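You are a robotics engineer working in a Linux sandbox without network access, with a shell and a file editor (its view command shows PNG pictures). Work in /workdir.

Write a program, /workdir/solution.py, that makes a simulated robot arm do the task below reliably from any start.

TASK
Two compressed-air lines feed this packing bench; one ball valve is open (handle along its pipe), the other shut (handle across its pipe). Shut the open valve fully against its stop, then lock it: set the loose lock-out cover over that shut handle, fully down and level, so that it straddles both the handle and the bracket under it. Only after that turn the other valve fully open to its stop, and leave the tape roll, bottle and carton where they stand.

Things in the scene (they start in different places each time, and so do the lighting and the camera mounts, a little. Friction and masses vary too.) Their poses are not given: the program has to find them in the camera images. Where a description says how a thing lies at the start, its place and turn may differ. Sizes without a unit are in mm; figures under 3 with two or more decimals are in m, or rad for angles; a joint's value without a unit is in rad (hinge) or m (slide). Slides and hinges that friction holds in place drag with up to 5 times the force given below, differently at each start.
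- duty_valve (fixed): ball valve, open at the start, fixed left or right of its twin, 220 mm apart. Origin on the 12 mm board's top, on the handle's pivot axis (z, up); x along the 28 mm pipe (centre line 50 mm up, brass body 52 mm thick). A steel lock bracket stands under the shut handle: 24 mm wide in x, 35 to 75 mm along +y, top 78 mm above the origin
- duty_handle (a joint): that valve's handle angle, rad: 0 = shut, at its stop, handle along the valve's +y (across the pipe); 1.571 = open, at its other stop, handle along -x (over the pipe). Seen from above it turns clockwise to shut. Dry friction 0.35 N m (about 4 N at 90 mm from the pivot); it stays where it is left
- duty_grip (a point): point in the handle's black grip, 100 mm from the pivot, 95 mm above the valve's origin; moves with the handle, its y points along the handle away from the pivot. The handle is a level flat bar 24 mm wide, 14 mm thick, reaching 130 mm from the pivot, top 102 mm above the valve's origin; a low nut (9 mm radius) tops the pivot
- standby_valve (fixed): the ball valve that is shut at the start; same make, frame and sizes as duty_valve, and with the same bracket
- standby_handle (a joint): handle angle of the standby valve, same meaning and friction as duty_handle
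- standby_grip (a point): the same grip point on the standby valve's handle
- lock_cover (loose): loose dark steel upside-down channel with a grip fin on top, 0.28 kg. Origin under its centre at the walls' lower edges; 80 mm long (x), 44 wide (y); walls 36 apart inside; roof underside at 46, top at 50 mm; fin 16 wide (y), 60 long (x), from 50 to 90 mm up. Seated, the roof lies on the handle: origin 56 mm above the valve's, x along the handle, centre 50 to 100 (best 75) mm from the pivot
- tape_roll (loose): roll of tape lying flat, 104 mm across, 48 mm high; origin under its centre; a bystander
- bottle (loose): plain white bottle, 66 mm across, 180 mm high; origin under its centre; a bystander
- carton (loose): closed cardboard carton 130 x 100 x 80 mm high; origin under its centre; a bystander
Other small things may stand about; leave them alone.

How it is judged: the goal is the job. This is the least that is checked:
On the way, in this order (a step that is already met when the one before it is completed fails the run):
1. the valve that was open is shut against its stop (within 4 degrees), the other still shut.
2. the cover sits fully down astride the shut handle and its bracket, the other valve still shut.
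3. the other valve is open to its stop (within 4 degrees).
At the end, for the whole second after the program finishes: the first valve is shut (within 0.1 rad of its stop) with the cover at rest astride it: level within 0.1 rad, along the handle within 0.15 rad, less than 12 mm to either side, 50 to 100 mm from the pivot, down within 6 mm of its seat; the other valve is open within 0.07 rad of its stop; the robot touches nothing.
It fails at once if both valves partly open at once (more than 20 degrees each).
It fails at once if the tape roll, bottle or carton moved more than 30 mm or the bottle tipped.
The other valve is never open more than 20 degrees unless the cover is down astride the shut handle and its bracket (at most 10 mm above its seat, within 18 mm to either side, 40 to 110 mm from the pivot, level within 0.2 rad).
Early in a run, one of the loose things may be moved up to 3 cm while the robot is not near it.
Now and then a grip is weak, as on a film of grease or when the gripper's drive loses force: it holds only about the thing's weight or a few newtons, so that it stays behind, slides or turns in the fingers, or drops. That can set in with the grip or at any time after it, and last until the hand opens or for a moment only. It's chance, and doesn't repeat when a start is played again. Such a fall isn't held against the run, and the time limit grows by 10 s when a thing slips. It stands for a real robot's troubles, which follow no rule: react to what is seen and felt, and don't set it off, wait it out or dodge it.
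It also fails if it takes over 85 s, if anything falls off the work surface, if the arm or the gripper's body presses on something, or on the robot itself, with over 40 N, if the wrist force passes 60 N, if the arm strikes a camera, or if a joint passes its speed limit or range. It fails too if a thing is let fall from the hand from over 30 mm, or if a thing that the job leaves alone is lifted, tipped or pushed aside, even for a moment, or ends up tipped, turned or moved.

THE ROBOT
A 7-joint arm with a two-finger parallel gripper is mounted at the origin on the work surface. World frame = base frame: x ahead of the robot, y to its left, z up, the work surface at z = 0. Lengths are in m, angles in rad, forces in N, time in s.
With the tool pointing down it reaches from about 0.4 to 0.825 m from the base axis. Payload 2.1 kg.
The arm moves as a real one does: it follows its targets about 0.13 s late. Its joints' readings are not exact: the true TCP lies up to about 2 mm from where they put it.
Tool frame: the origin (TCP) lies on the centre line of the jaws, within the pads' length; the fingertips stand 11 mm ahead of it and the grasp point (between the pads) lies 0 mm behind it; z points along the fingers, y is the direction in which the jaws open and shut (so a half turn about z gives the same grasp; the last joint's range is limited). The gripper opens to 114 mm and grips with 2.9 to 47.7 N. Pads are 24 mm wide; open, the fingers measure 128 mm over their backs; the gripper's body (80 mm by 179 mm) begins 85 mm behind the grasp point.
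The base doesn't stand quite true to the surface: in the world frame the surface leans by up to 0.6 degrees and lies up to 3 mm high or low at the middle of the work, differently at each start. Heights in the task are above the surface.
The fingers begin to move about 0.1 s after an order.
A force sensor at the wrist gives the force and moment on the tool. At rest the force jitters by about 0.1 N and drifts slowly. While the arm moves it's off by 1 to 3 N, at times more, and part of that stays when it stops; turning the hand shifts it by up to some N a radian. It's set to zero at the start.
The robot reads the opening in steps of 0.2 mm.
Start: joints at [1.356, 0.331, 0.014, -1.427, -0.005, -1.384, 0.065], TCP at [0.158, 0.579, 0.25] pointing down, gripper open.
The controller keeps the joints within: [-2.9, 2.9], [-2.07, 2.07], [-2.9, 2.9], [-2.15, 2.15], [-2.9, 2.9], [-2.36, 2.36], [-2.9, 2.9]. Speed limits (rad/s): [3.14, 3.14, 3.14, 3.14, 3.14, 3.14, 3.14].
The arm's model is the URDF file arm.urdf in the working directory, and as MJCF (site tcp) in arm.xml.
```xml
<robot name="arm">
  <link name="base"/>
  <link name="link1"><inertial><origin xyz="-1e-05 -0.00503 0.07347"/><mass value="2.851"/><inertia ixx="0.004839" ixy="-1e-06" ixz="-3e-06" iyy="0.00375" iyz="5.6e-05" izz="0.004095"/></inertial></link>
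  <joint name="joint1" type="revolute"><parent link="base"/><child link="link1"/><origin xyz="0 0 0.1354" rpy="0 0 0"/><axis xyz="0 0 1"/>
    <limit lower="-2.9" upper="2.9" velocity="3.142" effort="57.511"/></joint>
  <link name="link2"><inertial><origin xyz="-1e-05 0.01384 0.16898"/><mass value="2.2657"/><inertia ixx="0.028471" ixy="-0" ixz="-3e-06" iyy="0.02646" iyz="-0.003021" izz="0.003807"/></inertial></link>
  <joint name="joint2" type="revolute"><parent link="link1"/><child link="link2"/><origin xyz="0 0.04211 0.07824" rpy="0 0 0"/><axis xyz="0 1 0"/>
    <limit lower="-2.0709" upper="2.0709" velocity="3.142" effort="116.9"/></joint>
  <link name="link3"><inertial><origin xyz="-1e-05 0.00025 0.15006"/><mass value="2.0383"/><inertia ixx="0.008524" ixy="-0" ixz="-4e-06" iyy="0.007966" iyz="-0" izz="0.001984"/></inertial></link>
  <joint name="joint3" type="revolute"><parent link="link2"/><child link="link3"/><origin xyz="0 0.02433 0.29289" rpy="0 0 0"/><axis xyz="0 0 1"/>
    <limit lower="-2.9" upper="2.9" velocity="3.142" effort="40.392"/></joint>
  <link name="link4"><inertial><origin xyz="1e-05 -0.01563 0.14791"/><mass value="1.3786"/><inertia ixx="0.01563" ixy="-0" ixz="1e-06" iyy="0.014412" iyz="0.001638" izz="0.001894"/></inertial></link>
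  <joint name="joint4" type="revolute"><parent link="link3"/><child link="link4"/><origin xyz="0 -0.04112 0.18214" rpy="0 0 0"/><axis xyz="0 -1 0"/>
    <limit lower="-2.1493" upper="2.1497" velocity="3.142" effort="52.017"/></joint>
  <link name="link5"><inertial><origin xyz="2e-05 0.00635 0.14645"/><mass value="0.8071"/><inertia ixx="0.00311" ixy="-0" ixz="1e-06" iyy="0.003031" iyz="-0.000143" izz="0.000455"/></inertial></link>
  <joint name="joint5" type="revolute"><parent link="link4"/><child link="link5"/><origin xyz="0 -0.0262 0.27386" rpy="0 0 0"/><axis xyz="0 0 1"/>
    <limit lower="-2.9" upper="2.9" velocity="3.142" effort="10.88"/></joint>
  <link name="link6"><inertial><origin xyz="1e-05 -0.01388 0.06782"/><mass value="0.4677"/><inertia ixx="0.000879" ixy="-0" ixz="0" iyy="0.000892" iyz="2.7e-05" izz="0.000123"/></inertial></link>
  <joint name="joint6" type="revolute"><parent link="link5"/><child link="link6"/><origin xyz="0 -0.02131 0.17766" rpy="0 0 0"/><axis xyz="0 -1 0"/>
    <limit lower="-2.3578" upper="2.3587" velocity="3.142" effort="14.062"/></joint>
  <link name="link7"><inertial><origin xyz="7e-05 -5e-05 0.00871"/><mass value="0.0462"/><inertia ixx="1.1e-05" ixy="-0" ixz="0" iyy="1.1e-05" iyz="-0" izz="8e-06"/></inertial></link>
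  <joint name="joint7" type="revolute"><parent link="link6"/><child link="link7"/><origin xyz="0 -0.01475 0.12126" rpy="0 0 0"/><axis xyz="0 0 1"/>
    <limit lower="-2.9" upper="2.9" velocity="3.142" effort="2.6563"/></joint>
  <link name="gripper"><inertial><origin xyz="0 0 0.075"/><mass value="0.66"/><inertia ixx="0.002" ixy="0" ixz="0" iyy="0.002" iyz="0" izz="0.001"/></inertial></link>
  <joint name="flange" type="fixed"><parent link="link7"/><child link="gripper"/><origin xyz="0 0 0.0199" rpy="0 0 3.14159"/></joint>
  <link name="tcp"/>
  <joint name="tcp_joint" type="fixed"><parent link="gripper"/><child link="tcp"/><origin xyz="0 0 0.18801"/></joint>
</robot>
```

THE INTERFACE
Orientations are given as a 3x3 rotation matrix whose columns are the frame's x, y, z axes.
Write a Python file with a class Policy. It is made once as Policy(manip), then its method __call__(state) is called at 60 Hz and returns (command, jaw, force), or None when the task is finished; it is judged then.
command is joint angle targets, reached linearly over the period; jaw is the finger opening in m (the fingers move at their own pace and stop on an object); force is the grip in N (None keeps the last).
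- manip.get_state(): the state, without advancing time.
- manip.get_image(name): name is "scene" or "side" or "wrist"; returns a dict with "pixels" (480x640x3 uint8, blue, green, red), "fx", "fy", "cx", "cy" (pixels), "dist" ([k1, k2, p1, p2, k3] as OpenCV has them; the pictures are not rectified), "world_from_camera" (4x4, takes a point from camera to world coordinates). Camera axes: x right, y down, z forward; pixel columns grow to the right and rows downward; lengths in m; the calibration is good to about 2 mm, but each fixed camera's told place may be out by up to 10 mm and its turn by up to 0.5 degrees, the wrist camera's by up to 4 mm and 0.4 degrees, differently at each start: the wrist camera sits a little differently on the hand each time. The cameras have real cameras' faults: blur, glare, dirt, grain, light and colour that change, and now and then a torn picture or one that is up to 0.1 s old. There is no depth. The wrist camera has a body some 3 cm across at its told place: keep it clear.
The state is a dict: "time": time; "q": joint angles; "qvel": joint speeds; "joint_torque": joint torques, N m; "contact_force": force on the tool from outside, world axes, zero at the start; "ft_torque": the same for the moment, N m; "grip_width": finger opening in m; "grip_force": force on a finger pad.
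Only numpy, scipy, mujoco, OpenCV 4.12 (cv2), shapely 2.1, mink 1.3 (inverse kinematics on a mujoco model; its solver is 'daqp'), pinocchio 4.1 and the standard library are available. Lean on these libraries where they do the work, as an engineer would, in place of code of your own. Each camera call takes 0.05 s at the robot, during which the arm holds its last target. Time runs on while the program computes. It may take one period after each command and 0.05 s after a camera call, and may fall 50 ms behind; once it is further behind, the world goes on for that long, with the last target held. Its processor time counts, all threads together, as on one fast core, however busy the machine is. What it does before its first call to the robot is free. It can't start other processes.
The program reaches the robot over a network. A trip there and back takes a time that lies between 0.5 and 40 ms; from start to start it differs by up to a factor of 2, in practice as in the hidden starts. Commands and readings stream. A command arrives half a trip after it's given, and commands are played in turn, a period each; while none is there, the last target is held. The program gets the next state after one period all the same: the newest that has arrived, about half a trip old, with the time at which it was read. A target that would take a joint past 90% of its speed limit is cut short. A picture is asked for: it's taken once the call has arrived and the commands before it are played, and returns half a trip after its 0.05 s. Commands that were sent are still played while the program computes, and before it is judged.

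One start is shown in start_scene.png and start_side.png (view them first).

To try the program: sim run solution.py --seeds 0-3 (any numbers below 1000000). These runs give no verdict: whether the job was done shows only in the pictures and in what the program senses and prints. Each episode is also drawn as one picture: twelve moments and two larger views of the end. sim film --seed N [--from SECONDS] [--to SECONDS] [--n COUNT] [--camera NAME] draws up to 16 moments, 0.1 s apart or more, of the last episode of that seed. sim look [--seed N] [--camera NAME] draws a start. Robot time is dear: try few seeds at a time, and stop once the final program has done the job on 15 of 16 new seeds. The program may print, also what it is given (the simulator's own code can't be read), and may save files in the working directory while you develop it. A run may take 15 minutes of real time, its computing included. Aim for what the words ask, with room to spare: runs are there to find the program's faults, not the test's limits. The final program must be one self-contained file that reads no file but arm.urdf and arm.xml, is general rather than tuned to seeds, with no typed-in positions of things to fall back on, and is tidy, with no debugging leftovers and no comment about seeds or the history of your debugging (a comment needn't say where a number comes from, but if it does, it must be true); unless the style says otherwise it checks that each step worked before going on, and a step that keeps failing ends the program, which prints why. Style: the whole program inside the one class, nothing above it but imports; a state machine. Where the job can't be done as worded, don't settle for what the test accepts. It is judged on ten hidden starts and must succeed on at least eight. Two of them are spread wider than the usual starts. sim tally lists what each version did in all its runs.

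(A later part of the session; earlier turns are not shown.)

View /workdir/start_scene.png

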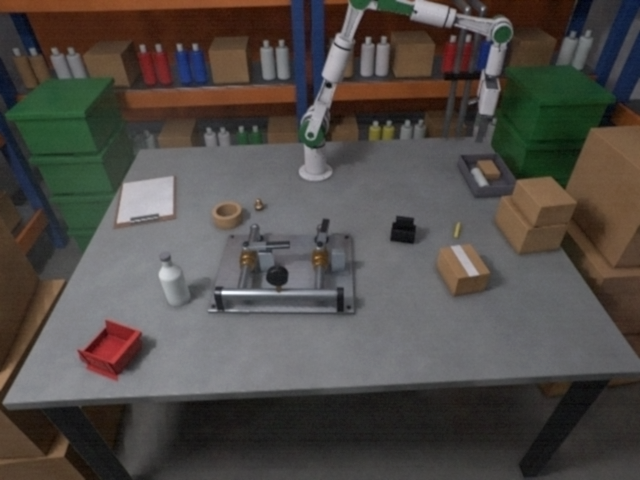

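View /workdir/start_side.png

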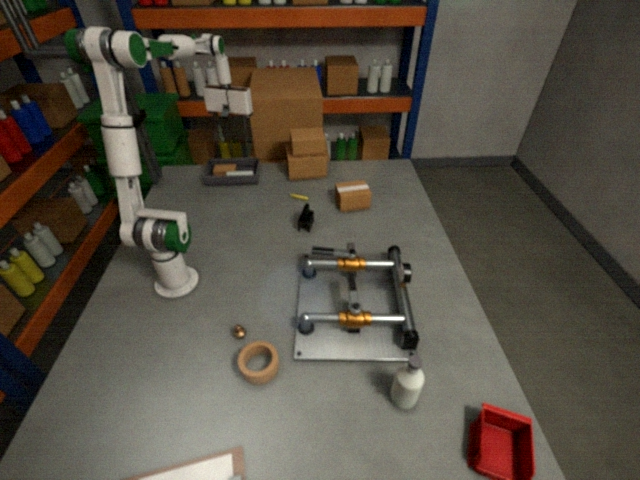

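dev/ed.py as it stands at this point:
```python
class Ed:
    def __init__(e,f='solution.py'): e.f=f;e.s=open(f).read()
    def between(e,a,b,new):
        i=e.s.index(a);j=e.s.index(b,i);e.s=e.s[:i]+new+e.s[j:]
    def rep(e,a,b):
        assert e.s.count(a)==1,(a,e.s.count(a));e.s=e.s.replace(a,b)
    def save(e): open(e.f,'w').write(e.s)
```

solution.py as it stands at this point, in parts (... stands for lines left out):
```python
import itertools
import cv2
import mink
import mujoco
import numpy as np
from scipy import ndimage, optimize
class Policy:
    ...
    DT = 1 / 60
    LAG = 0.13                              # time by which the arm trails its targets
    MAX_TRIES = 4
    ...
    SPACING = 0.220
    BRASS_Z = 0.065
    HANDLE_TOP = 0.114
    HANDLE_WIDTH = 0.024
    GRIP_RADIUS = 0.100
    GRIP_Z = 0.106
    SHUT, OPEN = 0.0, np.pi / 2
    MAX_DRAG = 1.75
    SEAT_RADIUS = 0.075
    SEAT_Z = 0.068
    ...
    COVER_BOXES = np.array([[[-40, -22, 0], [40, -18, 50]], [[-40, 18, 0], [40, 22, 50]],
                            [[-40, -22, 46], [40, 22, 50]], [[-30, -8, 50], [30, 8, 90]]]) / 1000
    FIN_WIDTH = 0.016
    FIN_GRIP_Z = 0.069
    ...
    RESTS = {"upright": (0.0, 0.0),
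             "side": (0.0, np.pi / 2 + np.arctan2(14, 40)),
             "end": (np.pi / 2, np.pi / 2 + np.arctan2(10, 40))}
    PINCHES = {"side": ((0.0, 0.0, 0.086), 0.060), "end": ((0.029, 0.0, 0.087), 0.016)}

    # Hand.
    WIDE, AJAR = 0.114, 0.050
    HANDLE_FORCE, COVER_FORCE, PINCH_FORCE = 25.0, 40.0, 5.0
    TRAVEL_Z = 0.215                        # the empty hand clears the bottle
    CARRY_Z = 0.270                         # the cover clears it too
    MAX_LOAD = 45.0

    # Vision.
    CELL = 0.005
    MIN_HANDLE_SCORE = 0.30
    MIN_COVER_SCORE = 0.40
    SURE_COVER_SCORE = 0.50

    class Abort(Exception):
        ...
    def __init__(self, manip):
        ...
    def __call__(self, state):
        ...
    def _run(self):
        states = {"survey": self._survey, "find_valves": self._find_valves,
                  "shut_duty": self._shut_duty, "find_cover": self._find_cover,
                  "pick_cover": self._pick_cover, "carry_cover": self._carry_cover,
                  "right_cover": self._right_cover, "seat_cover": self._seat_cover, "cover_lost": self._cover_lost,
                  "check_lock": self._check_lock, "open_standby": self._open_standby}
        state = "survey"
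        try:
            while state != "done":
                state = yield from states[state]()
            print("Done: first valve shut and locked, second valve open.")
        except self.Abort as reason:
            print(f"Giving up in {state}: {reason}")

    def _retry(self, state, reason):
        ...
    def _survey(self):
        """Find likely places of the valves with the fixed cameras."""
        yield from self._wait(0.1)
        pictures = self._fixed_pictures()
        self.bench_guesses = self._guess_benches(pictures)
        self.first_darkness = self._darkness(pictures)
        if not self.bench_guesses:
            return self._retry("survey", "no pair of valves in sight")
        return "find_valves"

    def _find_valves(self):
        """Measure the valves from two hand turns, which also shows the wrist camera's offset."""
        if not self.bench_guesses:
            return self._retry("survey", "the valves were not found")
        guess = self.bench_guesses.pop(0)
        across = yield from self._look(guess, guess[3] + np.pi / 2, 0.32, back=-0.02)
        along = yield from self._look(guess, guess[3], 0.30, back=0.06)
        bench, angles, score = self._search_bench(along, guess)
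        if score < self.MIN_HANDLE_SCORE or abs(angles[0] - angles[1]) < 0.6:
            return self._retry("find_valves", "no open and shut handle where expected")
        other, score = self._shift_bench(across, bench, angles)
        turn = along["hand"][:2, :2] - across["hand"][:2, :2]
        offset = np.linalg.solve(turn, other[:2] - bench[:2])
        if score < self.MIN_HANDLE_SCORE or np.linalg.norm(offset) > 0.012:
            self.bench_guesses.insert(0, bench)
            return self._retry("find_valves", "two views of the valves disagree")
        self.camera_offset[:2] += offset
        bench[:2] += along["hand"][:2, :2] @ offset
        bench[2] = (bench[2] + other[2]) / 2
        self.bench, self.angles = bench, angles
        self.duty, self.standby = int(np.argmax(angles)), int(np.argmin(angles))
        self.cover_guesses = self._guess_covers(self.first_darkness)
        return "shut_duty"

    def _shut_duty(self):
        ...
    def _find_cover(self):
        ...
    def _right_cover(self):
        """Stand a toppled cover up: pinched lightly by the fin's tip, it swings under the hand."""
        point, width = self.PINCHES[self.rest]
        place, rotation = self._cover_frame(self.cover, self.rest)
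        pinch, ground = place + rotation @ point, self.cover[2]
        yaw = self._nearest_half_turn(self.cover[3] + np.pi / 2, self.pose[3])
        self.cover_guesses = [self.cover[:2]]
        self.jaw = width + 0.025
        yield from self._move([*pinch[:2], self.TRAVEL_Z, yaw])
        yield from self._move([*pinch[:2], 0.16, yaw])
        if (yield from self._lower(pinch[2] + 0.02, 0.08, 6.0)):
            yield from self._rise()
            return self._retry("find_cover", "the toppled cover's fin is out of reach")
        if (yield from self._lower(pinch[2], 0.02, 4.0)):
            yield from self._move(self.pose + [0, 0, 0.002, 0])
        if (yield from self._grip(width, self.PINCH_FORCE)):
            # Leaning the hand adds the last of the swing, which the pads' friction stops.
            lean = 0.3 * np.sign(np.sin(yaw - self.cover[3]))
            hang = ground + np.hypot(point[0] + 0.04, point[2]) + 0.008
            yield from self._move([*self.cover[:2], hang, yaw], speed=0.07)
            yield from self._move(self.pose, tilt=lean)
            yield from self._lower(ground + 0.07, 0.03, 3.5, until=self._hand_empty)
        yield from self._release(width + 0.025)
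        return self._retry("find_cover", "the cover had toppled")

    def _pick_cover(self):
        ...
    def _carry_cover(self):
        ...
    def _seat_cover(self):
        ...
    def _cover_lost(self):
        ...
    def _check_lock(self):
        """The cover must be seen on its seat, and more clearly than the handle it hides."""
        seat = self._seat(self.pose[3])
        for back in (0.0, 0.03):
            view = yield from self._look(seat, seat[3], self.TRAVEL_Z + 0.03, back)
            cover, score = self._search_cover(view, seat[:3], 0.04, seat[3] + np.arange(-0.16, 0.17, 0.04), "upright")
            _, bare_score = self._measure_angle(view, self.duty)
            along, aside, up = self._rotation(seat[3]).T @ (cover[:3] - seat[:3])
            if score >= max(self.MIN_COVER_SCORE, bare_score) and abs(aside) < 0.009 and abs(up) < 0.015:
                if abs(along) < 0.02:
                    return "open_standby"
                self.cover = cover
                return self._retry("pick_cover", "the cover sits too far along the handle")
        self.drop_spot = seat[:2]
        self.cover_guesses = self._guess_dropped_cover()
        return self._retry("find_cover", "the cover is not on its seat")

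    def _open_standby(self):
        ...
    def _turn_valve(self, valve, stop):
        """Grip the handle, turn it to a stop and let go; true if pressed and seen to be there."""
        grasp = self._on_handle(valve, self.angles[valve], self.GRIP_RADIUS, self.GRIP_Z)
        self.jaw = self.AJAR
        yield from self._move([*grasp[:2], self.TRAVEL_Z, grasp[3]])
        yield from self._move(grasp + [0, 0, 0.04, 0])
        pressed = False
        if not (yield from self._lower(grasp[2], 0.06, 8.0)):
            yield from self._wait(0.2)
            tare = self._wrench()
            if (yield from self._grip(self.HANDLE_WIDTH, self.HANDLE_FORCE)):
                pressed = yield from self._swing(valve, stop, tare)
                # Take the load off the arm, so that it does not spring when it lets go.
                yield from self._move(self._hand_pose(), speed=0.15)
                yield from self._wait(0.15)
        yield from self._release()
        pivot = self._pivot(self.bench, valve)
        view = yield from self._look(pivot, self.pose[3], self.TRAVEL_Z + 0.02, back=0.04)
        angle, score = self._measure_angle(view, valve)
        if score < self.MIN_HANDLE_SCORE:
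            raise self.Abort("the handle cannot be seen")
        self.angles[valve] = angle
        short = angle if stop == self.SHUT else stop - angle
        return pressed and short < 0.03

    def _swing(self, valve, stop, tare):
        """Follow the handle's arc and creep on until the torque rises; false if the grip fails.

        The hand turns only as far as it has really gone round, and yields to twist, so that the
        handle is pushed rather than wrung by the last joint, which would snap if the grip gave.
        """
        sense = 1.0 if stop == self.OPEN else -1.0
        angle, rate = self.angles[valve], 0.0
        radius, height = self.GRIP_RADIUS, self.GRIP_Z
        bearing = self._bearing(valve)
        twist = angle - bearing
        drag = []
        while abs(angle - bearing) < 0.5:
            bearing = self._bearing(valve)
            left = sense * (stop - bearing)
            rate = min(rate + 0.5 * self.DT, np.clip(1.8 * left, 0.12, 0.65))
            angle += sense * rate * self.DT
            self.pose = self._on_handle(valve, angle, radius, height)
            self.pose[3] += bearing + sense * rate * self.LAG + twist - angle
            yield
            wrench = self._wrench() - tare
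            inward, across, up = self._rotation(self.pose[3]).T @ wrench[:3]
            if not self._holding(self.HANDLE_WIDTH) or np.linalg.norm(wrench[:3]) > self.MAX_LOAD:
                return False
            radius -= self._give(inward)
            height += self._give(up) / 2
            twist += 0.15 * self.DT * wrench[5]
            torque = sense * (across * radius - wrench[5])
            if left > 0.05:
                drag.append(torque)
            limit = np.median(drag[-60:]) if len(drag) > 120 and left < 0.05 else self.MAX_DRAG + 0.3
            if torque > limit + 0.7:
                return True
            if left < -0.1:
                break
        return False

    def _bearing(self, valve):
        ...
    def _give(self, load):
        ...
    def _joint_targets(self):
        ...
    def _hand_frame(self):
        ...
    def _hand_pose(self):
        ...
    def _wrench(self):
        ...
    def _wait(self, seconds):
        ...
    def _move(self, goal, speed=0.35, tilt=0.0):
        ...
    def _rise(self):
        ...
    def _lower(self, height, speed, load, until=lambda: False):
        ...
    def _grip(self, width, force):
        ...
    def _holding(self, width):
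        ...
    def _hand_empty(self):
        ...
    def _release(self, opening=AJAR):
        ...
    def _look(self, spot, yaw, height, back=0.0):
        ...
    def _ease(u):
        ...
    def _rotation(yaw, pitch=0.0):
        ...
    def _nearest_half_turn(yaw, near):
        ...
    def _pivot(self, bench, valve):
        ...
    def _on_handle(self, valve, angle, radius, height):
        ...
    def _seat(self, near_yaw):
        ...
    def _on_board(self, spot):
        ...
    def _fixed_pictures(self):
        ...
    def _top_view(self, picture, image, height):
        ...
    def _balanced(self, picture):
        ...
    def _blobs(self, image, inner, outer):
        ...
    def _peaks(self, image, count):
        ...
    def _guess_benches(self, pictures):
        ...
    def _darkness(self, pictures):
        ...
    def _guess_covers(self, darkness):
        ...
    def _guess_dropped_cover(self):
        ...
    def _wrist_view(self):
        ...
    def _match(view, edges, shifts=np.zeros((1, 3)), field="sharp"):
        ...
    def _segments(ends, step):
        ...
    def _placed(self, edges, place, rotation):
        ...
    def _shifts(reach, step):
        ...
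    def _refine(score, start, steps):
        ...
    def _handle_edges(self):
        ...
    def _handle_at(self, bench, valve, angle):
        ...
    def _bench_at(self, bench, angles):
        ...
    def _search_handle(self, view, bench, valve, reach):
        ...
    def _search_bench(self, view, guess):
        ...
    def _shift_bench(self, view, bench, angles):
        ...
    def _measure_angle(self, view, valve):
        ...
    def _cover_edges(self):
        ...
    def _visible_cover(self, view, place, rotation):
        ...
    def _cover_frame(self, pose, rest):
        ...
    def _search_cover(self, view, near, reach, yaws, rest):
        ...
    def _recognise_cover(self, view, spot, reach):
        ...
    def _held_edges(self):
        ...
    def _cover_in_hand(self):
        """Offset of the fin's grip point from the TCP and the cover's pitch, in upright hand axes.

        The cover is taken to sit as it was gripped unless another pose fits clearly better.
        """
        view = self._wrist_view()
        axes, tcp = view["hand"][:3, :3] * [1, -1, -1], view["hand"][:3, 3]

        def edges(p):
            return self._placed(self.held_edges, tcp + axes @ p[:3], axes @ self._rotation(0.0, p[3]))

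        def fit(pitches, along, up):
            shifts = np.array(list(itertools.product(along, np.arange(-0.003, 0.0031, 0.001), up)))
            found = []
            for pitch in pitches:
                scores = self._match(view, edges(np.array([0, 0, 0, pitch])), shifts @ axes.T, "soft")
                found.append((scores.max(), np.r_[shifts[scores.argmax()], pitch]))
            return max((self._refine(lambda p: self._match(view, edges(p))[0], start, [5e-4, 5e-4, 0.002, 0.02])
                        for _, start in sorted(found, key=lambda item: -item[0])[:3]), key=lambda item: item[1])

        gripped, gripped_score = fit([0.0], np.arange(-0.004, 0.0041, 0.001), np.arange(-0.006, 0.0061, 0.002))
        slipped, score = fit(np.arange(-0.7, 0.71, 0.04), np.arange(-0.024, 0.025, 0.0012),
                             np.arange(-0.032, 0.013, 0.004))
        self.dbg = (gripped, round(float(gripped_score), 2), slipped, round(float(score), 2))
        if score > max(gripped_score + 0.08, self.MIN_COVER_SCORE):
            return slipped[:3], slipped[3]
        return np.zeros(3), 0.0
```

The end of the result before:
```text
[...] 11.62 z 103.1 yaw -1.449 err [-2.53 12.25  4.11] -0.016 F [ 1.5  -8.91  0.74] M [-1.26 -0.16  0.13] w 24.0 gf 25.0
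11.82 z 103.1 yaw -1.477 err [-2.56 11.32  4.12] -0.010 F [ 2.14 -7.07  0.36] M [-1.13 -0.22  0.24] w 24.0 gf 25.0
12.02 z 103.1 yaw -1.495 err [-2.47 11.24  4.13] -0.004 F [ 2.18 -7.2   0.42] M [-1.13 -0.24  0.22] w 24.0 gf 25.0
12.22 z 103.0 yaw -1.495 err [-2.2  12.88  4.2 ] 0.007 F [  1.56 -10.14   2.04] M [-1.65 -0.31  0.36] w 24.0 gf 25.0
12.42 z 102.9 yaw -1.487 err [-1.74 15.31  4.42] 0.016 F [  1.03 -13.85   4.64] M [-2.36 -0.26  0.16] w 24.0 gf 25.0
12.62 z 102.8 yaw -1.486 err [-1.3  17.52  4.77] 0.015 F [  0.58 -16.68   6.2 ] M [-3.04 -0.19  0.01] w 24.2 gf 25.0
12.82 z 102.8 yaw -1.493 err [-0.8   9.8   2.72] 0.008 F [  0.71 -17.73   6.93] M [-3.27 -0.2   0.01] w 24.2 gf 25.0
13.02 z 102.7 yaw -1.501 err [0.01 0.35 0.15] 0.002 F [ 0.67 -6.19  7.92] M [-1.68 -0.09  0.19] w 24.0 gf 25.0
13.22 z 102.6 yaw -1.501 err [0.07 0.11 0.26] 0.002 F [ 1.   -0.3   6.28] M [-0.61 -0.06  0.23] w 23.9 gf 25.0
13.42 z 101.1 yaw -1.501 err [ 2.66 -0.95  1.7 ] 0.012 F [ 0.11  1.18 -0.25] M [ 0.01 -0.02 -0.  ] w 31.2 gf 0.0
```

```bash
cd /workdir; python3 - <<'E'
import sys,re;sys.path.insert(0,'dev')
from ed import Ed
e=Ed()
e.between("        self.dbg =","        if score > max(gripped","")
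e.rep("        gripped, gripped_score = fit([0.0],","        _, gripped_score = fit([0.0],")
e.rep('''            yield from self._move([*self.cover[:2], hang, yaw], speed=0.07)
''','''            stand = self.cover[:2]
            if np.linalg.norm(stand) < self.MIN_REACH:
                stand = max(stand, pinch[:2], key=np.linalg.norm)
            yield from self._move([*stand, hang, yaw], speed=0.07)
''')
e.rep("    MAX_LOAD = 45.0\n","    MIN_REACH = 0.40\n    MAX_LOAD = 45.0\n")
e.rep("for back in (0.0, 0.03):","for back in (0.0, 0.04, -0.03):")
e.rep('''            if score >= max(self.MIN_COVER_SCORE, bare_score) and abs(aside) < 0.009 and abs(up) < 0.015:
''','''            seen = score >= max(self.MIN_COVER_SCORE, bare_score - 0.08)
            if seen and abs(aside) < 0.009 and abs(up) < 0.015:
''')
e.rep("and more clearly than the handle it hides.","and not be the bare handle mistaken for it.")
e.between("        view = yield from self._look(pivot,","    def _swing(",'''        for back in (0.04, 0.01, 0.07):
            view = yield from self._look(pivot, self.pose[3], self.TRAVEL_Z + 0.02, back)
            angle, score = self._measure_angle(view, valve)
            if score >= self.MIN_HANDLE_SCORE:
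                self.angles[valve] = angle
                short = angle if stop == self.SHUT else stop - angle
                return pressed and short < 0.03
        raise self.Abort("the handle cannot be seen")

''')
e.rep('''        self.bench_guesses = self._guess_benches(pictures)
''','''        guesses = self._guess_benches(pictures)
        self.bench_guesses = guesses[:1] + guesses[:3]      # the best guess gets two tries
''')
e.between("        across = yield from","        bench, angles, score = self._search_bench",'''        middle = guess[:3] + 0.035 * self._rotation(guess[3])[:, 1]
        height = 0.30 + 0.015 * len(self.tries)
        across = yield from self._look(middle, guess[3] + np.pi / 2, height + 0.02)
        along = yield from self._look(middle, guess[3], height, back=0.06)
''')
e.rep("self._look(middle, guess[3] + np.pi / 2, height + 0.02)","self._look(middle, guess[3] + np.pi / 2, height + 0.02, back=-0.01)")
e.between('        states = {','        state = "survey"','''        states = {"survey": self._survey, "find_valves": self._find_valves, "shut_duty": self._shut_duty,
                  "find_cover": self._find_cover, "right_cover": self._right_cover,
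                  "pick_cover": self._pick_cover, "carry_cover": self._carry_cover,
                  "seat_cover": self._seat_cover, "cover_lost": self._cover_lost,
                  "check_lock": self._check_lock, "open_standby": self._open_standby}
''')
e.save()
E
cat solution.py; awk 'length>110' solution.py
```

```text
import itertools

import cv2
import mink
import mujoco
import numpy as np
from scipy import ndimage, optimize


class Policy:
    """Shut the open valve, lock it with the cover, then open the other valve.

    A state machine: each state is a generator that yields once per control period and returns
    the name of the next state. The fixed cameras say roughly where things are, edge models
    fitted to wrist pictures say exactly, and the wrist force finds the stops and the seat.
    A hand pose is (x, y, z, yaw) of the TCP with the tool pointing down.
    """

    DT = 1 / 60
    LAG = 0.13                              # time by which the arm trails its targets
    MAX_TRIES = 4

    # Valves; heights are above the work surface.
    SPACING = 0.220
    BRASS_Z = 0.065
    HANDLE_TOP = 0.114
    HANDLE_WIDTH = 0.024
    GRIP_RADIUS = 0.100
    GRIP_Z = 0.106
    SHUT, OPEN = 0.0, np.pi / 2
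    MAX_DRAG = 1.75
    SEAT_RADIUS = 0.075
    SEAT_Z = 0.068

    # Cover: lower and upper corners of its two walls, its roof and its fin.
    COVER_BOXES = np.array([[[-40, -22, 0], [40, -18, 50]], [[-40, 18, 0], [40, 22, 50]],
                            [[-40, -22, 46], [40, 22, 50]], [[-30, -8, 50], [30, 8, 90]]]) / 1000
    FIN_WIDTH = 0.016
    FIN_GRIP_Z = 0.069
    # The ways it comes to rest, as a turn about z and then a roll about x. Toppled, it leans on
    # its fin; there it is pinched at the given point and width to stand it up.
    RESTS = {"upright": (0.0, 0.0),
             "side": (0.0, np.pi / 2 + np.arctan2(14, 40)),
             "end": (np.pi / 2, np.pi / 2 + np.arctan2(10, 40))}
    PINCHES = {"side": ((0.0, 0.0, 0.086), 0.060), "end": ((0.029, 0.0, 0.087), 0.016)}

    # Hand.
    WIDE, AJAR = 0.114, 0.050
    HANDLE_FORCE, COVER_FORCE, PINCH_FORCE = 25.0, 40.0, 5.0
    TRAVEL_Z = 0.215                        # the empty hand clears the bottle
    CARRY_Z = 0.270                         # the cover clears it too
    MIN_REACH = 0.40
    MAX_LOAD = 45.0

    # Vision.
    CELL = 0.005
    MIN_HANDLE_SCORE = 0.30
    MIN_COVER_SCORE = 0.40
    SURE_COVER_SCORE = 0.50

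    class Abort(Exception):
        """The job cannot go on; the message says why."""

    def __init__(self, manip):
        self.manip = manip
        self.model = mujoco.MjModel.from_xml_path("arm.xml")
        self.target = mink.Configuration(self.model)
        self.measured = mink.Configuration(self.model)
        self.limits = [mink.ConfigurationLimit(self.model),
                       mink.VelocityLimit(self.model, {f"joint{i}": 2.2 for i in range(1, 8)})]
        self.tcp_task = mink.FrameTask("tcp", "site", 1.0, 0.15, lm_damping=1e-3)
        self.elbow_task = mink.PostureTask(self.model, [0, 0, 0.2, 0, 0, 0, 0])
        self.elbow_task.set_target(np.zeros(7))

        self.grid = np.stack(np.meshgrid(np.arange(0, 0.95, self.CELL),
                                         np.arange(-0.8, 0.8, self.CELL), indexing="ij"), -1)
        self.handle_edges = self._handle_edges()
        self.cover_edges = self._cover_edges()
        self.held_edges = self._held_edges()

        self.reading = None
        self.pose = None
        self.tilt = 0.0                     # lean of the hand about its jaw axis
        self.jaw, self.force = self.WIDE, self.HANDLE_FORCE
        self.camera_offset = np.zeros(3)    # correction to the wrist camera's place, tool axes
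        self.first_darkness = None
        self.bench_guesses, self.cover_guesses = [], []
        self.bench = None                   # x, y, z, yaw of the point between the two valves
        self.angles = None                  # handle angles, right valve then left valve
        self.duty = self.standby = None
        self.cover = None                   # x, y, z, yaw
        self.rest = "upright"
        self.drop_spot = None
        self.tries = {}
        self.machine = self._run()

    def __call__(self, state):
        self.reading = state
        if self.pose is None:
            self.target.update(state["q"])
            self.pose = self._hand_pose()
        try:
            next(self.machine)
        except StopIteration:
            return None
        return self._joint_targets(), self.jaw, self.force

    def _run(self):
        states = {"survey": self._survey, "find_valves": self._find_valves, "shut_duty": self._shut_duty,
                  "find_cover": self._find_cover, "right_cover": self._right_cover,
                  "pick_cover": self._pick_cover, "carry_cover": self._carry_cover,
                  "seat_cover": self._seat_cover, "cover_lost": self._cover_lost,
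                  "check_lock": self._check_lock, "open_standby": self._open_standby}
        state = "survey"
        try:
            while state != "done":
                state = yield from states[state]()
            print("Done: first valve shut and locked, second valve open.")
        except self.Abort as reason:
            print(f"Giving up in {state}: {reason}")

    def _retry(self, state, reason):
        """Name the state that mends a failure, unless that failure keeps coming back."""
        self.tries[reason] = self.tries.get(reason, 0) + 1
        if self.tries[reason] >= self.MAX_TRIES:
            raise self.Abort(reason)
        print(f"{self.reading['time']:.1f} s: {reason}; going to {state}")
        return state

    # ---------------------------------------------------------------- states

    def _survey(self):
        """Find likely places of the valves with the fixed cameras."""
        yield from self._wait(0.1)
        pictures = self._fixed_pictures()
        guesses = self._guess_benches(pictures)
        self.bench_guesses = guesses[:1] + guesses[:3]      # the best guess gets two tries
        self.first_darkness = self._darkness(pictures)
        if not self.bench_guesses:
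            return self._retry("survey", "no pair of valves in sight")
        return "find_valves"

    def _find_valves(self):
        """Measure the valves from two hand turns, which also shows the wrist camera's offset."""
        if not self.bench_guesses:
            return self._retry("survey", "the valves were not found")
        guess = self.bench_guesses.pop(0)
        middle = guess[:3] + 0.035 * self._rotation(guess[3])[:, 1]
        height = 0.30 + 0.015 * len(self.tries)
        across = yield from self._look(middle, guess[3] + np.pi / 2, height + 0.02, back=-0.01)
        along = yield from self._look(middle, guess[3], height, back=0.06)
        bench, angles, score = self._search_bench(along, guess)
        if score < self.MIN_HANDLE_SCORE or abs(angles[0] - angles[1]) < 0.6:
            return self._retry("find_valves", "no open and shut handle where expected")
        other, score = self._shift_bench(across, bench, angles)
        turn = along["hand"][:2, :2] - across["hand"][:2, :2]
        offset = np.linalg.solve(turn, other[:2] - bench[:2])
        if score < self.MIN_HANDLE_SCORE or np.linalg.norm(offset) > 0.012:
            self.bench_guesses.insert(0, bench)
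            return self._retry("find_valves", "two views of the valves disagree")
        self.camera_offset[:2] += offset
        bench[:2] += along["hand"][:2, :2] @ offset
        bench[2] = (bench[2] + other[2]) / 2
        self.bench, self.angles = bench, angles
        self.duty, self.standby = int(np.argmax(angles)), int(np.argmin(angles))
        self.cover_guesses = self._guess_covers(self.first_darkness)
        return "shut_duty"

    def _shut_duty(self):
        if not (yield from self._turn_valve(self.duty, self.SHUT)):
            return self._retry("shut_duty", "the open valve is not at its shut stop")
        return "find_cover"

    def _find_cover(self):
        """Try the likely places in turn, until two looks in a row agree on the cover's pose."""
        for rank, spot in enumerate(self.cover_guesses[:3]):
            cover = None
            heading = yaw = np.arctan2(spot[1], spot[0])
            for height in (0.25, self.TRAVEL_Z, self.TRAVEL_Z + 0.01):
                view = yield from self._look(spot, yaw, height)
                previous = cover
                cover, rest, score = self._recognise_cover(view, spot, 0.1 if cover is None else 0.04)
                expected = rank == 0 and rest == "upright"
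                margin = score - (self.MIN_COVER_SCORE if expected else self.SURE_COVER_SCORE)
                if margin < -0.08:
                    break
                if previous is not None and margin > 0 and np.linalg.norm((cover - previous)[:2]) < 0.006:
                    self.cover, self.rest = cover, rest
                    return "pick_cover" if rest == "upright" else "right_cover"
                spot = cover[:2]
                yaw = self._nearest_half_turn(cover[3] + (0.0 if rest == "upright" else np.pi / 2), heading)
        if self.drop_spot is None:
            self.cover_guesses = self._guess_covers(self._darkness(self._fixed_pictures()))
        else:
            self.cover_guesses = self._guess_dropped_cover()
        return self._retry("find_cover", "the cover was not found")

    def _right_cover(self):
        """Stand a toppled cover up: pinched lightly by the fin's tip, it swings under the hand."""
        point, width = self.PINCHES[self.rest]
        place, rotation = self._cover_frame(self.cover, self.rest)
        pinch, ground = place + rotation @ point, self.cover[2]
        yaw = self._nearest_half_turn(self.cover[3] + np.pi / 2, self.pose[3])
        self.cover_guesses = [self.cover[:2]]
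        self.jaw = width + 0.025
        yield from self._move([*pinch[:2], self.TRAVEL_Z, yaw])
        yield from self._move([*pinch[:2], 0.16, yaw])
        if (yield from self._lower(pinch[2] + 0.02, 0.08, 6.0)):
            yield from self._rise()
            return self._retry("find_cover", "the toppled cover's fin is out of reach")
        if (yield from self._lower(pinch[2], 0.02, 4.0)):
            yield from self._move(self.pose + [0, 0, 0.002, 0])
        if (yield from self._grip(width, self.PINCH_FORCE)):
            # Leaning the hand adds the last of the swing, which the pads' friction stops.
            lean = 0.3 * np.sign(np.sin(yaw - self.cover[3]))
            hang = ground + np.hypot(point[0] + 0.04, point[2]) + 0.008
            stand = self.cover[:2]
            if np.linalg.norm(stand) < self.MIN_REACH:
                stand = max(stand, pinch[:2], key=np.linalg.norm)
            yield from self._move([*stand, hang, yaw], speed=0.07)
            yield from self._move(self.pose, tilt=lean)
            yield from self._lower(ground + 0.07, 0.03, 3.5, until=self._hand_empty)
        yield from self._release(width + 0.025)
        return self._retry("find_cover", "the cover had toppled")

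    def _pick_cover(self):
        """Grip the fin and lift; a cover that slips or is held weakly is set back down."""
        self.cover_guesses = [self.cover[:2]]
        grasp = np.r_[self.cover[:3] + [0, 0, self.FIN_GRIP_Z],
                      self._nearest_half_turn(self.cover[3], self.pose[3])]
        self.jaw = self.AJAR
        yield from self._move(grasp + [0, 0, 0.05, 0])
        if (yield from self._lower(grasp[2], 0.06, 8.0)):
            yield from self._rise()
            return self._retry("find_cover", "the fingers met something above the fin")
        if (yield from self._grip(self.FIN_WIDTH, self.COVER_FORCE)):
            yield from self._move(grasp + [0, 0, 0.018, 0], speed=0.08)
            yield from self._wait(0.3)
            offset, pitch = self._cover_in_hand()
            if np.linalg.norm(offset) < 0.01 and abs(pitch) < 0.15:
                for _ in self._move([*grasp[:2], self.CARRY_Z, grasp[3]], speed=0.25):
                    yield
                    if self.reading["grip_force"] < 0.75 * self.force:
                        break
                else:
                    return "carry_cover"
            self.pose[2] = self._hand_pose()[2]
            yield from self._lower(grasp[2], 0.06, 6.0, until=self._hand_empty)
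            if self._hand_empty():
                return "cover_lost"
        yield from self._release()
        return self._retry("find_cover", "the cover did not come up with the hand")

    def _carry_cover(self):
        """Take the cover over the shut handle, above the bystanders; stop if it leaves the hand."""
        seat = self._seat(np.clip(self.pose[3], -1.4, 1.4))
        for height in (self.CARRY_Z, self.TRAVEL_Z):
            for _ in self._move([*seat[:2], height, seat[3]], speed=0.25):
                yield
                if self._hand_empty():
                    return "cover_lost"
        return "seat_cover"

    def _seat_cover(self):
        """Lower the cover until it bears on the handle, allowing for any slip in the fingers."""
        for aside in (0.0, 0.004, -0.004, 0.0):
            yield from self._wait(0.25)
            offset, pitch = self._cover_in_hand()
            if self._hand_empty():
                return "cover_lost"
            tilt = -pitch if abs(pitch) > 0.08 else 0.0
            goal = self._seat(self.pose[3]) + [0, 0, self.FIN_GRIP_Z, 0]
            seat_height = goal[2]
            goal[:3] -= self._rotation(goal[3], tilt) @ [offset[0], aside, offset[2]]
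            yield from self._move(goal + [0, 0, 0.06, 0], tilt=tilt)
            if not (yield from self._lower(goal[2] + 0.014, 0.04, 6.0)):
                yield from self._lower(goal[2] - 0.016, 0.015, 6.0)
            yield from self._wait(0.15)
            offset, _ = self._cover_in_hand()
            gap = self._hand_pose()[2] + (self._rotation(0, tilt) @ offset)[2] - seat_height
            if gap < 0.02 or self._hand_empty():
                yield from self._release()
                return "check_lock"
            yield from self._rise()
        raise self.Abort("the cover does not go down over the handle")

    def _cover_lost(self):
        """Look for a dropped cover: on its seat, under the hand, or wherever something is new."""
        self.drop_spot = self._hand_pose()[:2]
        yield from self._release()
        self.cover_guesses = self._guess_dropped_cover()
        over_seat = np.linalg.norm(self.drop_spot - self._seat(0.0)[:2]) < 0.03
        return self._retry("check_lock" if over_seat else "find_cover", "the cover left the hand")

    def _check_lock(self):
        """The cover must be seen on its seat, and not be the bare handle mistaken for it."""
        seat = self._seat(self.pose[3])
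        for back in (0.0, 0.04, -0.03):
            view = yield from self._look(seat, seat[3], self.TRAVEL_Z + 0.03, back)
            cover, score = self._search_cover(view, seat[:3], 0.04, seat[3] + np.arange(-0.16, 0.17, 0.04), "upright")
            _, bare_score = self._measure_angle(view, self.duty)
            along, aside, up = self._rotation(seat[3]).T @ (cover[:3] - seat[:3])
            seen = score >= max(self.MIN_COVER_SCORE, bare_score - 0.08)
            if seen and abs(aside) < 0.009 and abs(up) < 0.015:
< truncated lines 305-555 >
... span = (spots[i] + spots[j]) / 2, spots[j] - spots[i]
            misfit = abs(np.linalg.norm(span) - self.SPACING)
            if span[1] > abs(span[0]) and misfit < 0.04 and np.linalg.norm(middle) > 0.42:
                merit = np.sqrt(values[i] * values[j]) * np.exp(-(misfit / 0.025) ** 2)
                guesses.append((merit, np.r_[middle, 0, np.arctan2(-span[0], span[1])]))
        return [pose for _, pose in sorted(guesses, key=lambda guess: -guess[0])]

    def _darkness(self, pictures):
        """Map of where both cameras see something dark and colourless at the cover's heights."""
        maps = []
        for picture in pictures:
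            image = self._balanced(picture)
            small = cv2.resize(picture["pixels"], None, fx=0.25, fy=0.25, interpolation=cv2.INTER_AREA)
            ground = cv2.resize(cv2.medianBlur(small, 21), None, fx=4, fy=4).mean(-1) + 1
            high, low = image.max(-1), image.min(-1)
            grey = np.exp(-((high - low) / (high + 40) / 0.18) ** 2)
            dark = (np.clip(1 - high / ground, 0, 0.7) * grey).astype(np.float32)
            maps.append([self._top_view(picture, dark, height) for height in (0.02, 0.045, 0.07)])
        return np.sqrt(np.prod(maps, 0)).mean(0)

    def _guess_covers(self, darkness):
        """Dark blobs beside the board, best first."""
        spots, _ = self._peaks(self._blobs(darkness, 0.012, 0.05), 20)
        return [spot for spot in spots if not self._on_board(spot)]

    def _guess_dropped_cover(self):
        """The place of the drop, and dark blobs near it that were not there at the start."""
        known = cv2.dilate(self.first_darkness, np.ones((3, 3)))
        new = np.maximum(self._darkness(self._fixed_pictures()) - known, 0)
        nearness = 1 / (1 + (np.linalg.norm(self.grid - self.drop_spot, axis=-1) / 0.25) ** 2)
        spots, values = self._peaks(self._blobs(new, 0.012, 0.05) * nearness, 3)
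        guesses = list(spots)
        guesses.insert(int(np.sum(values[:2] > 0.1)), self.drop_spot)
        return guesses

    # ---------------------------------------------------------------- wrist camera

    def _wrist_view(self):
        """A wrist picture as a field of edge directions (doubled angles, contrast evened out)."""
        picture = self.manip.get_image("wrist")
        hand = self._hand_frame()
        lens = np.array([[picture["fx"], 0, picture["cx"]], [0, picture["fy"], picture["cy"]], [0, 0, 1]])
        image = cv2.undistort(picture["pixels"], lens, picture["dist"]).astype(np.float32)
        image = cv2.GaussianBlur(np.sqrt(image + 10), (0, 0), 1.0)
        gx, gy = (cv2.Sobel(image, -1, dx, 1 - dx, scale=1 / 8) for dx in (1, 0))
        xx, yy, xy = (cv2.transform(a, np.full((1, 3), 1 / 3)) for a in (gx * gx, gy * gy, gx * gy))
        strength = np.sqrt(xx + yy) + 1e-6
        scale = 1 / (strength * (cv2.GaussianBlur(strength, (0, 0), 3) + 0.04) * 2)
        field = np.dstack([(yy - xx) * scale, -2 * xy * scale])
        frame = picture["world_from_camera"]
        return {"sharp": field, "soft": cv2.GaussianBlur(field, (0, 0), 1.5), "hand": hand,
                "focal": np.diag(lens)[:2], "centre": lens[:2, 2],
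                "axes": frame[:3, :3], "eye": frame[:3, 3] + hand[:3, :3] @ self.camera_offset}

    @staticmethod
    def _match(view, edges, shifts=np.zeros((1, 3)), field="sharp"):
        """How well model edges (points and tangents) lie on the picture's, for each shift."""
        points, tangents = (edges[0] - view["eye"]) @ view["axes"], edges[1] @ view["axes"]
        run = tangents[:, :2] * points[:, 2:] - points[:, :2] * tangents[:, 2:]
        doubled = 2 * np.arctan2(run[:, 1], run[:, 0])
        weight = np.linalg.norm(run, axis=1)
        wanted = (np.c_[np.cos(doubled), np.sin(doubled)] * (weight / weight.sum())[:, None])
        lens = np.diag([*view["focal"], 1.0])
        lens[2, :2] = view["centre"]
        points, shifts = (points @ lens).astype(np.float32), (shifts @ view["axes"] @ lens).astype(np.float32)
        u, v, depth = (points[:, i] + shifts[:, i, None] for i in range(3))
        found = cv2.remap(view[field], u / depth, v / depth, cv2.INTER_LINEAR)
        return found.reshape(len(shifts), -1) @ wanted.ravel().astype(np.float32)

    @staticmethod
    def _segments(ends, step):
        """Points and tangents along straight segments."""
        points, tangents = [], []
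        for a, b in np.asarray(ends, float):
            length = np.linalg.norm(b - a)
            count = max(round(length / step), 1)
            points += [a + (b - a) * (i + 0.5) / count for i in range(count)]
            tangents += [(b - a) / length] * count
        return np.array([points, tangents])

    def _placed(self, edges, place, rotation):
        edges = edges @ rotation.T
        edges[0] += place
        return edges

    @staticmethod
    def _shifts(reach, step):
        span = np.arange(-reach, reach + step / 2, step)
        return np.array([(x, y, 0) for x in span for y in span if np.hypot(x, y) <= 1.1 * reach])

    @staticmethod
    def _refine(score, start, steps):
        """Climb to the nearest peak of a score; returns the parameters and the score there."""
        start, steps = np.asarray(start, float), np.asarray(steps)
        simplex = np.vstack([np.zeros(len(start)), np.eye(len(start))])
        best = optimize.minimize(lambda u: -score(start + u * steps), simplex[0], method="Nelder-Mead",
                                 options={"initial_simplex": simplex, "xatol": 0.05, "fatol": 1e-3,
                                          "maxfev": 300})
        return start + best.x * steps, -best.fun

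    def _handle_edges(self):
        """A handle's top, along x: the black grip, the bar, the boss and the nut."""
        lines = [[(0.060, -0.010), (0.060, 0.010)], [(0.130, -0.010), (0.130, 0.010)]] * 2
        for side in (-1, 1):
            lines += [[(0.060, side * 0.010), (0.130, side * 0.010)],
                      [(0.012, side * 0.012), (0.060, side * 0.012)]]
        parts = [self._segments([[(*end, self.HANDLE_TOP) for end in line] for line in lines], 0.003)]
        for radius, rise, gap in ((0.015, 0.0, 1.0), (0.009, 0.003, 0.0)):
            turns = np.linspace(gap, 2 * np.pi - gap, 24)
            rim = np.c_[radius * np.cos(turns), radius * np.sin(turns), np.full(24, self.HANDLE_TOP + rise)]
            parts.append(np.array([rim, np.c_[-np.sin(turns), np.cos(turns), np.zeros(24)]]))
        return np.concatenate(parts, axis=1)

    def _handle_at(self, bench, valve, angle):
        heading = self._rotation(bench[3] + np.pi / 2 + angle)
        return self._placed(self.handle_edges, self._pivot(bench, valve), heading)

    def _bench_at(self, bench, angles):
        return np.concatenate([self._handle_at(bench, v, angles[v]) for v in (0, 1)], axis=1)

    def _search_handle(self, view, bench, valve, reach):
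        """Coarse pivot and angle of one handle."""
        shifts, angles = self._shifts(reach, 0.0015), np.arange(-0.25, 1.85, 0.025)
        scores = np.array([self._match(view, self._handle_at(bench, valve, a), shifts, "soft") for a in angles])
        i, j = np.unravel_index(scores.argmax(), scores.shape)
        return self._pivot(bench, valve) + shifts[j], angles[i]

    def _search_bench(self, view, guess):
        """Bench pose, handle angles and the poorer handle's score."""
        (right, right_angle), (left, left_angle) = (self._search_handle(view, guess, v, 0.024) for v in (0, 1))
        span = left - right
        yaw = np.arctan2(-span[0], span[1])
        tops = (left + right) / 2 + [0, 0, self.HANDLE_TOP]
        middle = view["eye"] + (tops - view["eye"]) * self.SPACING / np.linalg.norm(span)
        start = np.r_[middle - [0, 0, self.HANDLE_TOP], yaw, np.array([right_angle, left_angle]) + guess[3] - yaw]
        best, _ = self._refine(lambda p: self._match(view, self._bench_at(p[:4], p[4:]))[0], start,
                               [0.001, 0.001, 0.002, 0.005, 0.01, 0.01])
        score = min(self._match(view, self._handle_at(best[:4], v, best[4 + v]))[0] for v in (0, 1))
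        return best[:4], best[4:], score if abs(best[2]) < 0.025 else 0.0

    def _shift_bench(self, view, bench, angles):
        """Where an already measured bench appears to stand in another view."""
        edges, shifts = self._bench_at(bench, angles), self._shifts(0.018, 0.001)
        start = shifts[self._match(view, edges, shifts, "soft").argmax()]
        shift, score = self._refine(lambda p: self._match(view, edges, p[None])[0], start, [0.001, 0.001, 0.002])
        return bench[:3] + shift, score

    def _measure_angle(self, view, valve):
        pivot, angle = self._search_handle(view, self.bench, valve, 0.0045)
        start = np.r_[self.bench[:3] + pivot - self._pivot(self.bench, valve), angle]
        best, score = self._refine(
            lambda p: self._match(view, self._handle_at(np.r_[p[:3], self.bench[3]], valve, p[3]))[0],
            start, [0.001, 0.001, 0.002, 0.01])
        return best[3], score

    def _cover_edges(self):
        """The outer edges of the cover's channel and fin."""
        channel = [(-22, 0), (-22, 50), (22, 50), (22, 0), (18, 0), (18, 46), (-18, 46), (-18, 0)]
        fin = [(-8, 50), (-8, 90), (8, 90), (8, 50)]
        lines = []
        for section, half in ((channel, 40), (fin, 30)):
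            for a, b in zip(section, section[1:] + section[:1]):
                lines += [[(-half, *a), (half, *a)], [(-half, *a), (-half, *b)], [(half, *a), (half, *b)]]
        return self._segments(np.array(lines) / 1000, 0.004)

    def _visible_cover(self, view, place, rotation):
        """Those of the cover's edges that the cover itself does not hide from the camera."""
        points = self.cover_edges[0][:, None]
        ray = rotation.T @ (view["eye"] - place) - points + 1e-9
        low = (self.COVER_BOXES[:, 0] + 2e-4 - points) / ray
        high = (self.COVER_BOXES[:, 1] - 2e-4 - points) / ray
        enter, leave = np.minimum(low, high).max(-1), np.maximum(low, high).min(-1)
        return self.cover_edges[:, ~((enter < leave) & (leave > 0)).any(1)]

    def _cover_frame(self, pose, rest):
        """Origin and axes of a cover that rests in the given way, with its middle over a pose."""
        turn, roll = self.RESTS[rest]
        rolled = mink.SO3.from_x_radians(roll).as_matrix() @ self._rotation(turn)
        corners = self.cover_edges[0] @ rolled.T
        foot = [0, (corners[:, 1].min() + corners[:, 1].max()) / 2, corners[:, 2].min()]
        heading = self._rotation(pose[3])
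        return pose[:3] - heading @ foot, heading @ rolled

    def _search_cover(self, view, near, reach, yaws, rest):
        """Pose and score of the cover within reach of a place."""
        shifts, found, fits = self._shifts(reach, 0.002 if reach < 0.05 else 0.003), [], []
        for yaw in yaws:
            frame = self._cover_frame(np.r_[near, yaw], rest)
            edges = self._placed(self._visible_cover(view, *frame)[:, ::2], *frame)
            scores = self._match(view, edges, shifts, "soft")
            found.append((scores.max(), np.r_[near + shifts[scores.argmax()], yaw]))
        for _, start in sorted(found, key=lambda item: -item[0])[:4]:
            edges = self._visible_cover(view, *self._cover_frame(start, rest))
            fits.append(self._refine(
                lambda p: self._match(view, self._placed(edges, *self._cover_frame(p, rest)))[0],
                start, [0.001, 0.001, 0.003, 0.02]))
        return max(fits, key=lambda fit: fit[1])

    def _recognise_cover(self, view, spot, reach):
        """Pose, way of resting and score of the cover that fits best near a spot."""
        fits = []
        for rest in self.RESTS:
            yaws = np.arange(0, np.pi if rest == "upright" else 2 * np.pi, 0.09)
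            pose, score = self._search_cover(view, np.r_[spot, 0.0], reach, yaws, rest)
            fits.append((pose, rest, score if abs(pose[2]) < 0.025 else 0.0))
        return max(fits, key=lambda fit: fit[2])

    def _held_edges(self):
        """Those edges of a held cover that show past the fingers; the crosswise ones count double."""
        lines = [[(30, -7, 90), (30, 7, 90)], [(-30, -7, 90), (-30, 7, 90)]] * 4
        lines += [[(40, -22, 50), (40, 22, 50)]] * 2
        for side in (-1, 1):
            lines += [[(-30, side * 8, 90), (30, side * 8, 90)]]
            lines += [[(10, side * 22, 50), (40, side * 22, 50)]] * 2
        edges = self._segments(np.array(lines) / 1000, 0.003)
        edges[0, :, 2] -= self.FIN_GRIP_Z
        return edges

    def _cover_in_hand(self):
        """Offset of the fin's grip point from the TCP and the cover's pitch, in upright hand axes.

        The cover is taken to sit as it was gripped unless another pose fits clearly better.
        """
        view = self._wrist_view()
        axes, tcp = view["hand"][:3, :3] * [1, -1, -1], view["hand"][:3, 3]

        def edges(p):
            return self._placed(self.held_edges, tcp + axes @ p[:3], axes @ self._rotation(0.0, p[3]))

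        def fit(pitches, along, up):
            shifts = np.array(list(itertools.product(along, np.arange(-0.003, 0.0031, 0.001), up)))
            found = []
            for pitch in pitches:
                scores = self._match(view, edges(np.array([0, 0, 0, pitch])), shifts @ axes.T, "soft")
                found.append((scores.max(), np.r_[shifts[scores.argmax()], pitch]))
            return max((self._refine(lambda p: self._match(view, edges(p))[0], start, [5e-4, 5e-4, 0.002, 0.02])
                        for _, start in sorted(found, key=lambda item: -item[0])[:3]), key=lambda item: item[1])

        _, gripped_score = fit([0.0], np.arange(-0.004, 0.0041, 0.001), np.arange(-0.006, 0.0061, 0.002))
        slipped, score = fit(np.arange(-0.7, 0.71, 0.04), np.arange(-0.024, 0.025, 0.0012),
                             np.arange(-0.032, 0.013, 0.004))
        if score > max(gripped_score + 0.08, self.MIN_COVER_SCORE):
            return slipped[:3], slipped[3]
        return np.zeros(3), 0.0
            cover, score = self._search_cover(view, seat[:3], 0.04, seat[3] + np.arange(-0.16, 0.17, 0.04), "upright")
        yield from self._move([*self.pose[:2], max(self.pose[2], self.TRAVEL_Z), self.pose[3]], tilt=self.tilt)
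        scores = np.array([self._match(view, self._handle_at(bench, valve, a), shifts, "soft") for a in angles])
        (right, right_angle), (left, left_angle) = (self._search_handle(view, guess, v, 0.024) for v in (0, 1))
        start = np.r_[middle - [0, 0, self.HANDLE_TOP], yaw, np.array([right_angle, left_angle]) + guess[3] - yaw]
        shift, score = self._refine(lambda p: self._match(view, edges, p[None])[0], start, [0.001, 0.001, 0.002])
            return max((self._refine(lambda p: self._match(view, edges(p))[0], start, [5e-4, 5e-4, 0.002, 0.02])
                        for _, start in sorted(found, key=lambda item: -item[0])[:3]), key=lambda item: item[1])
```

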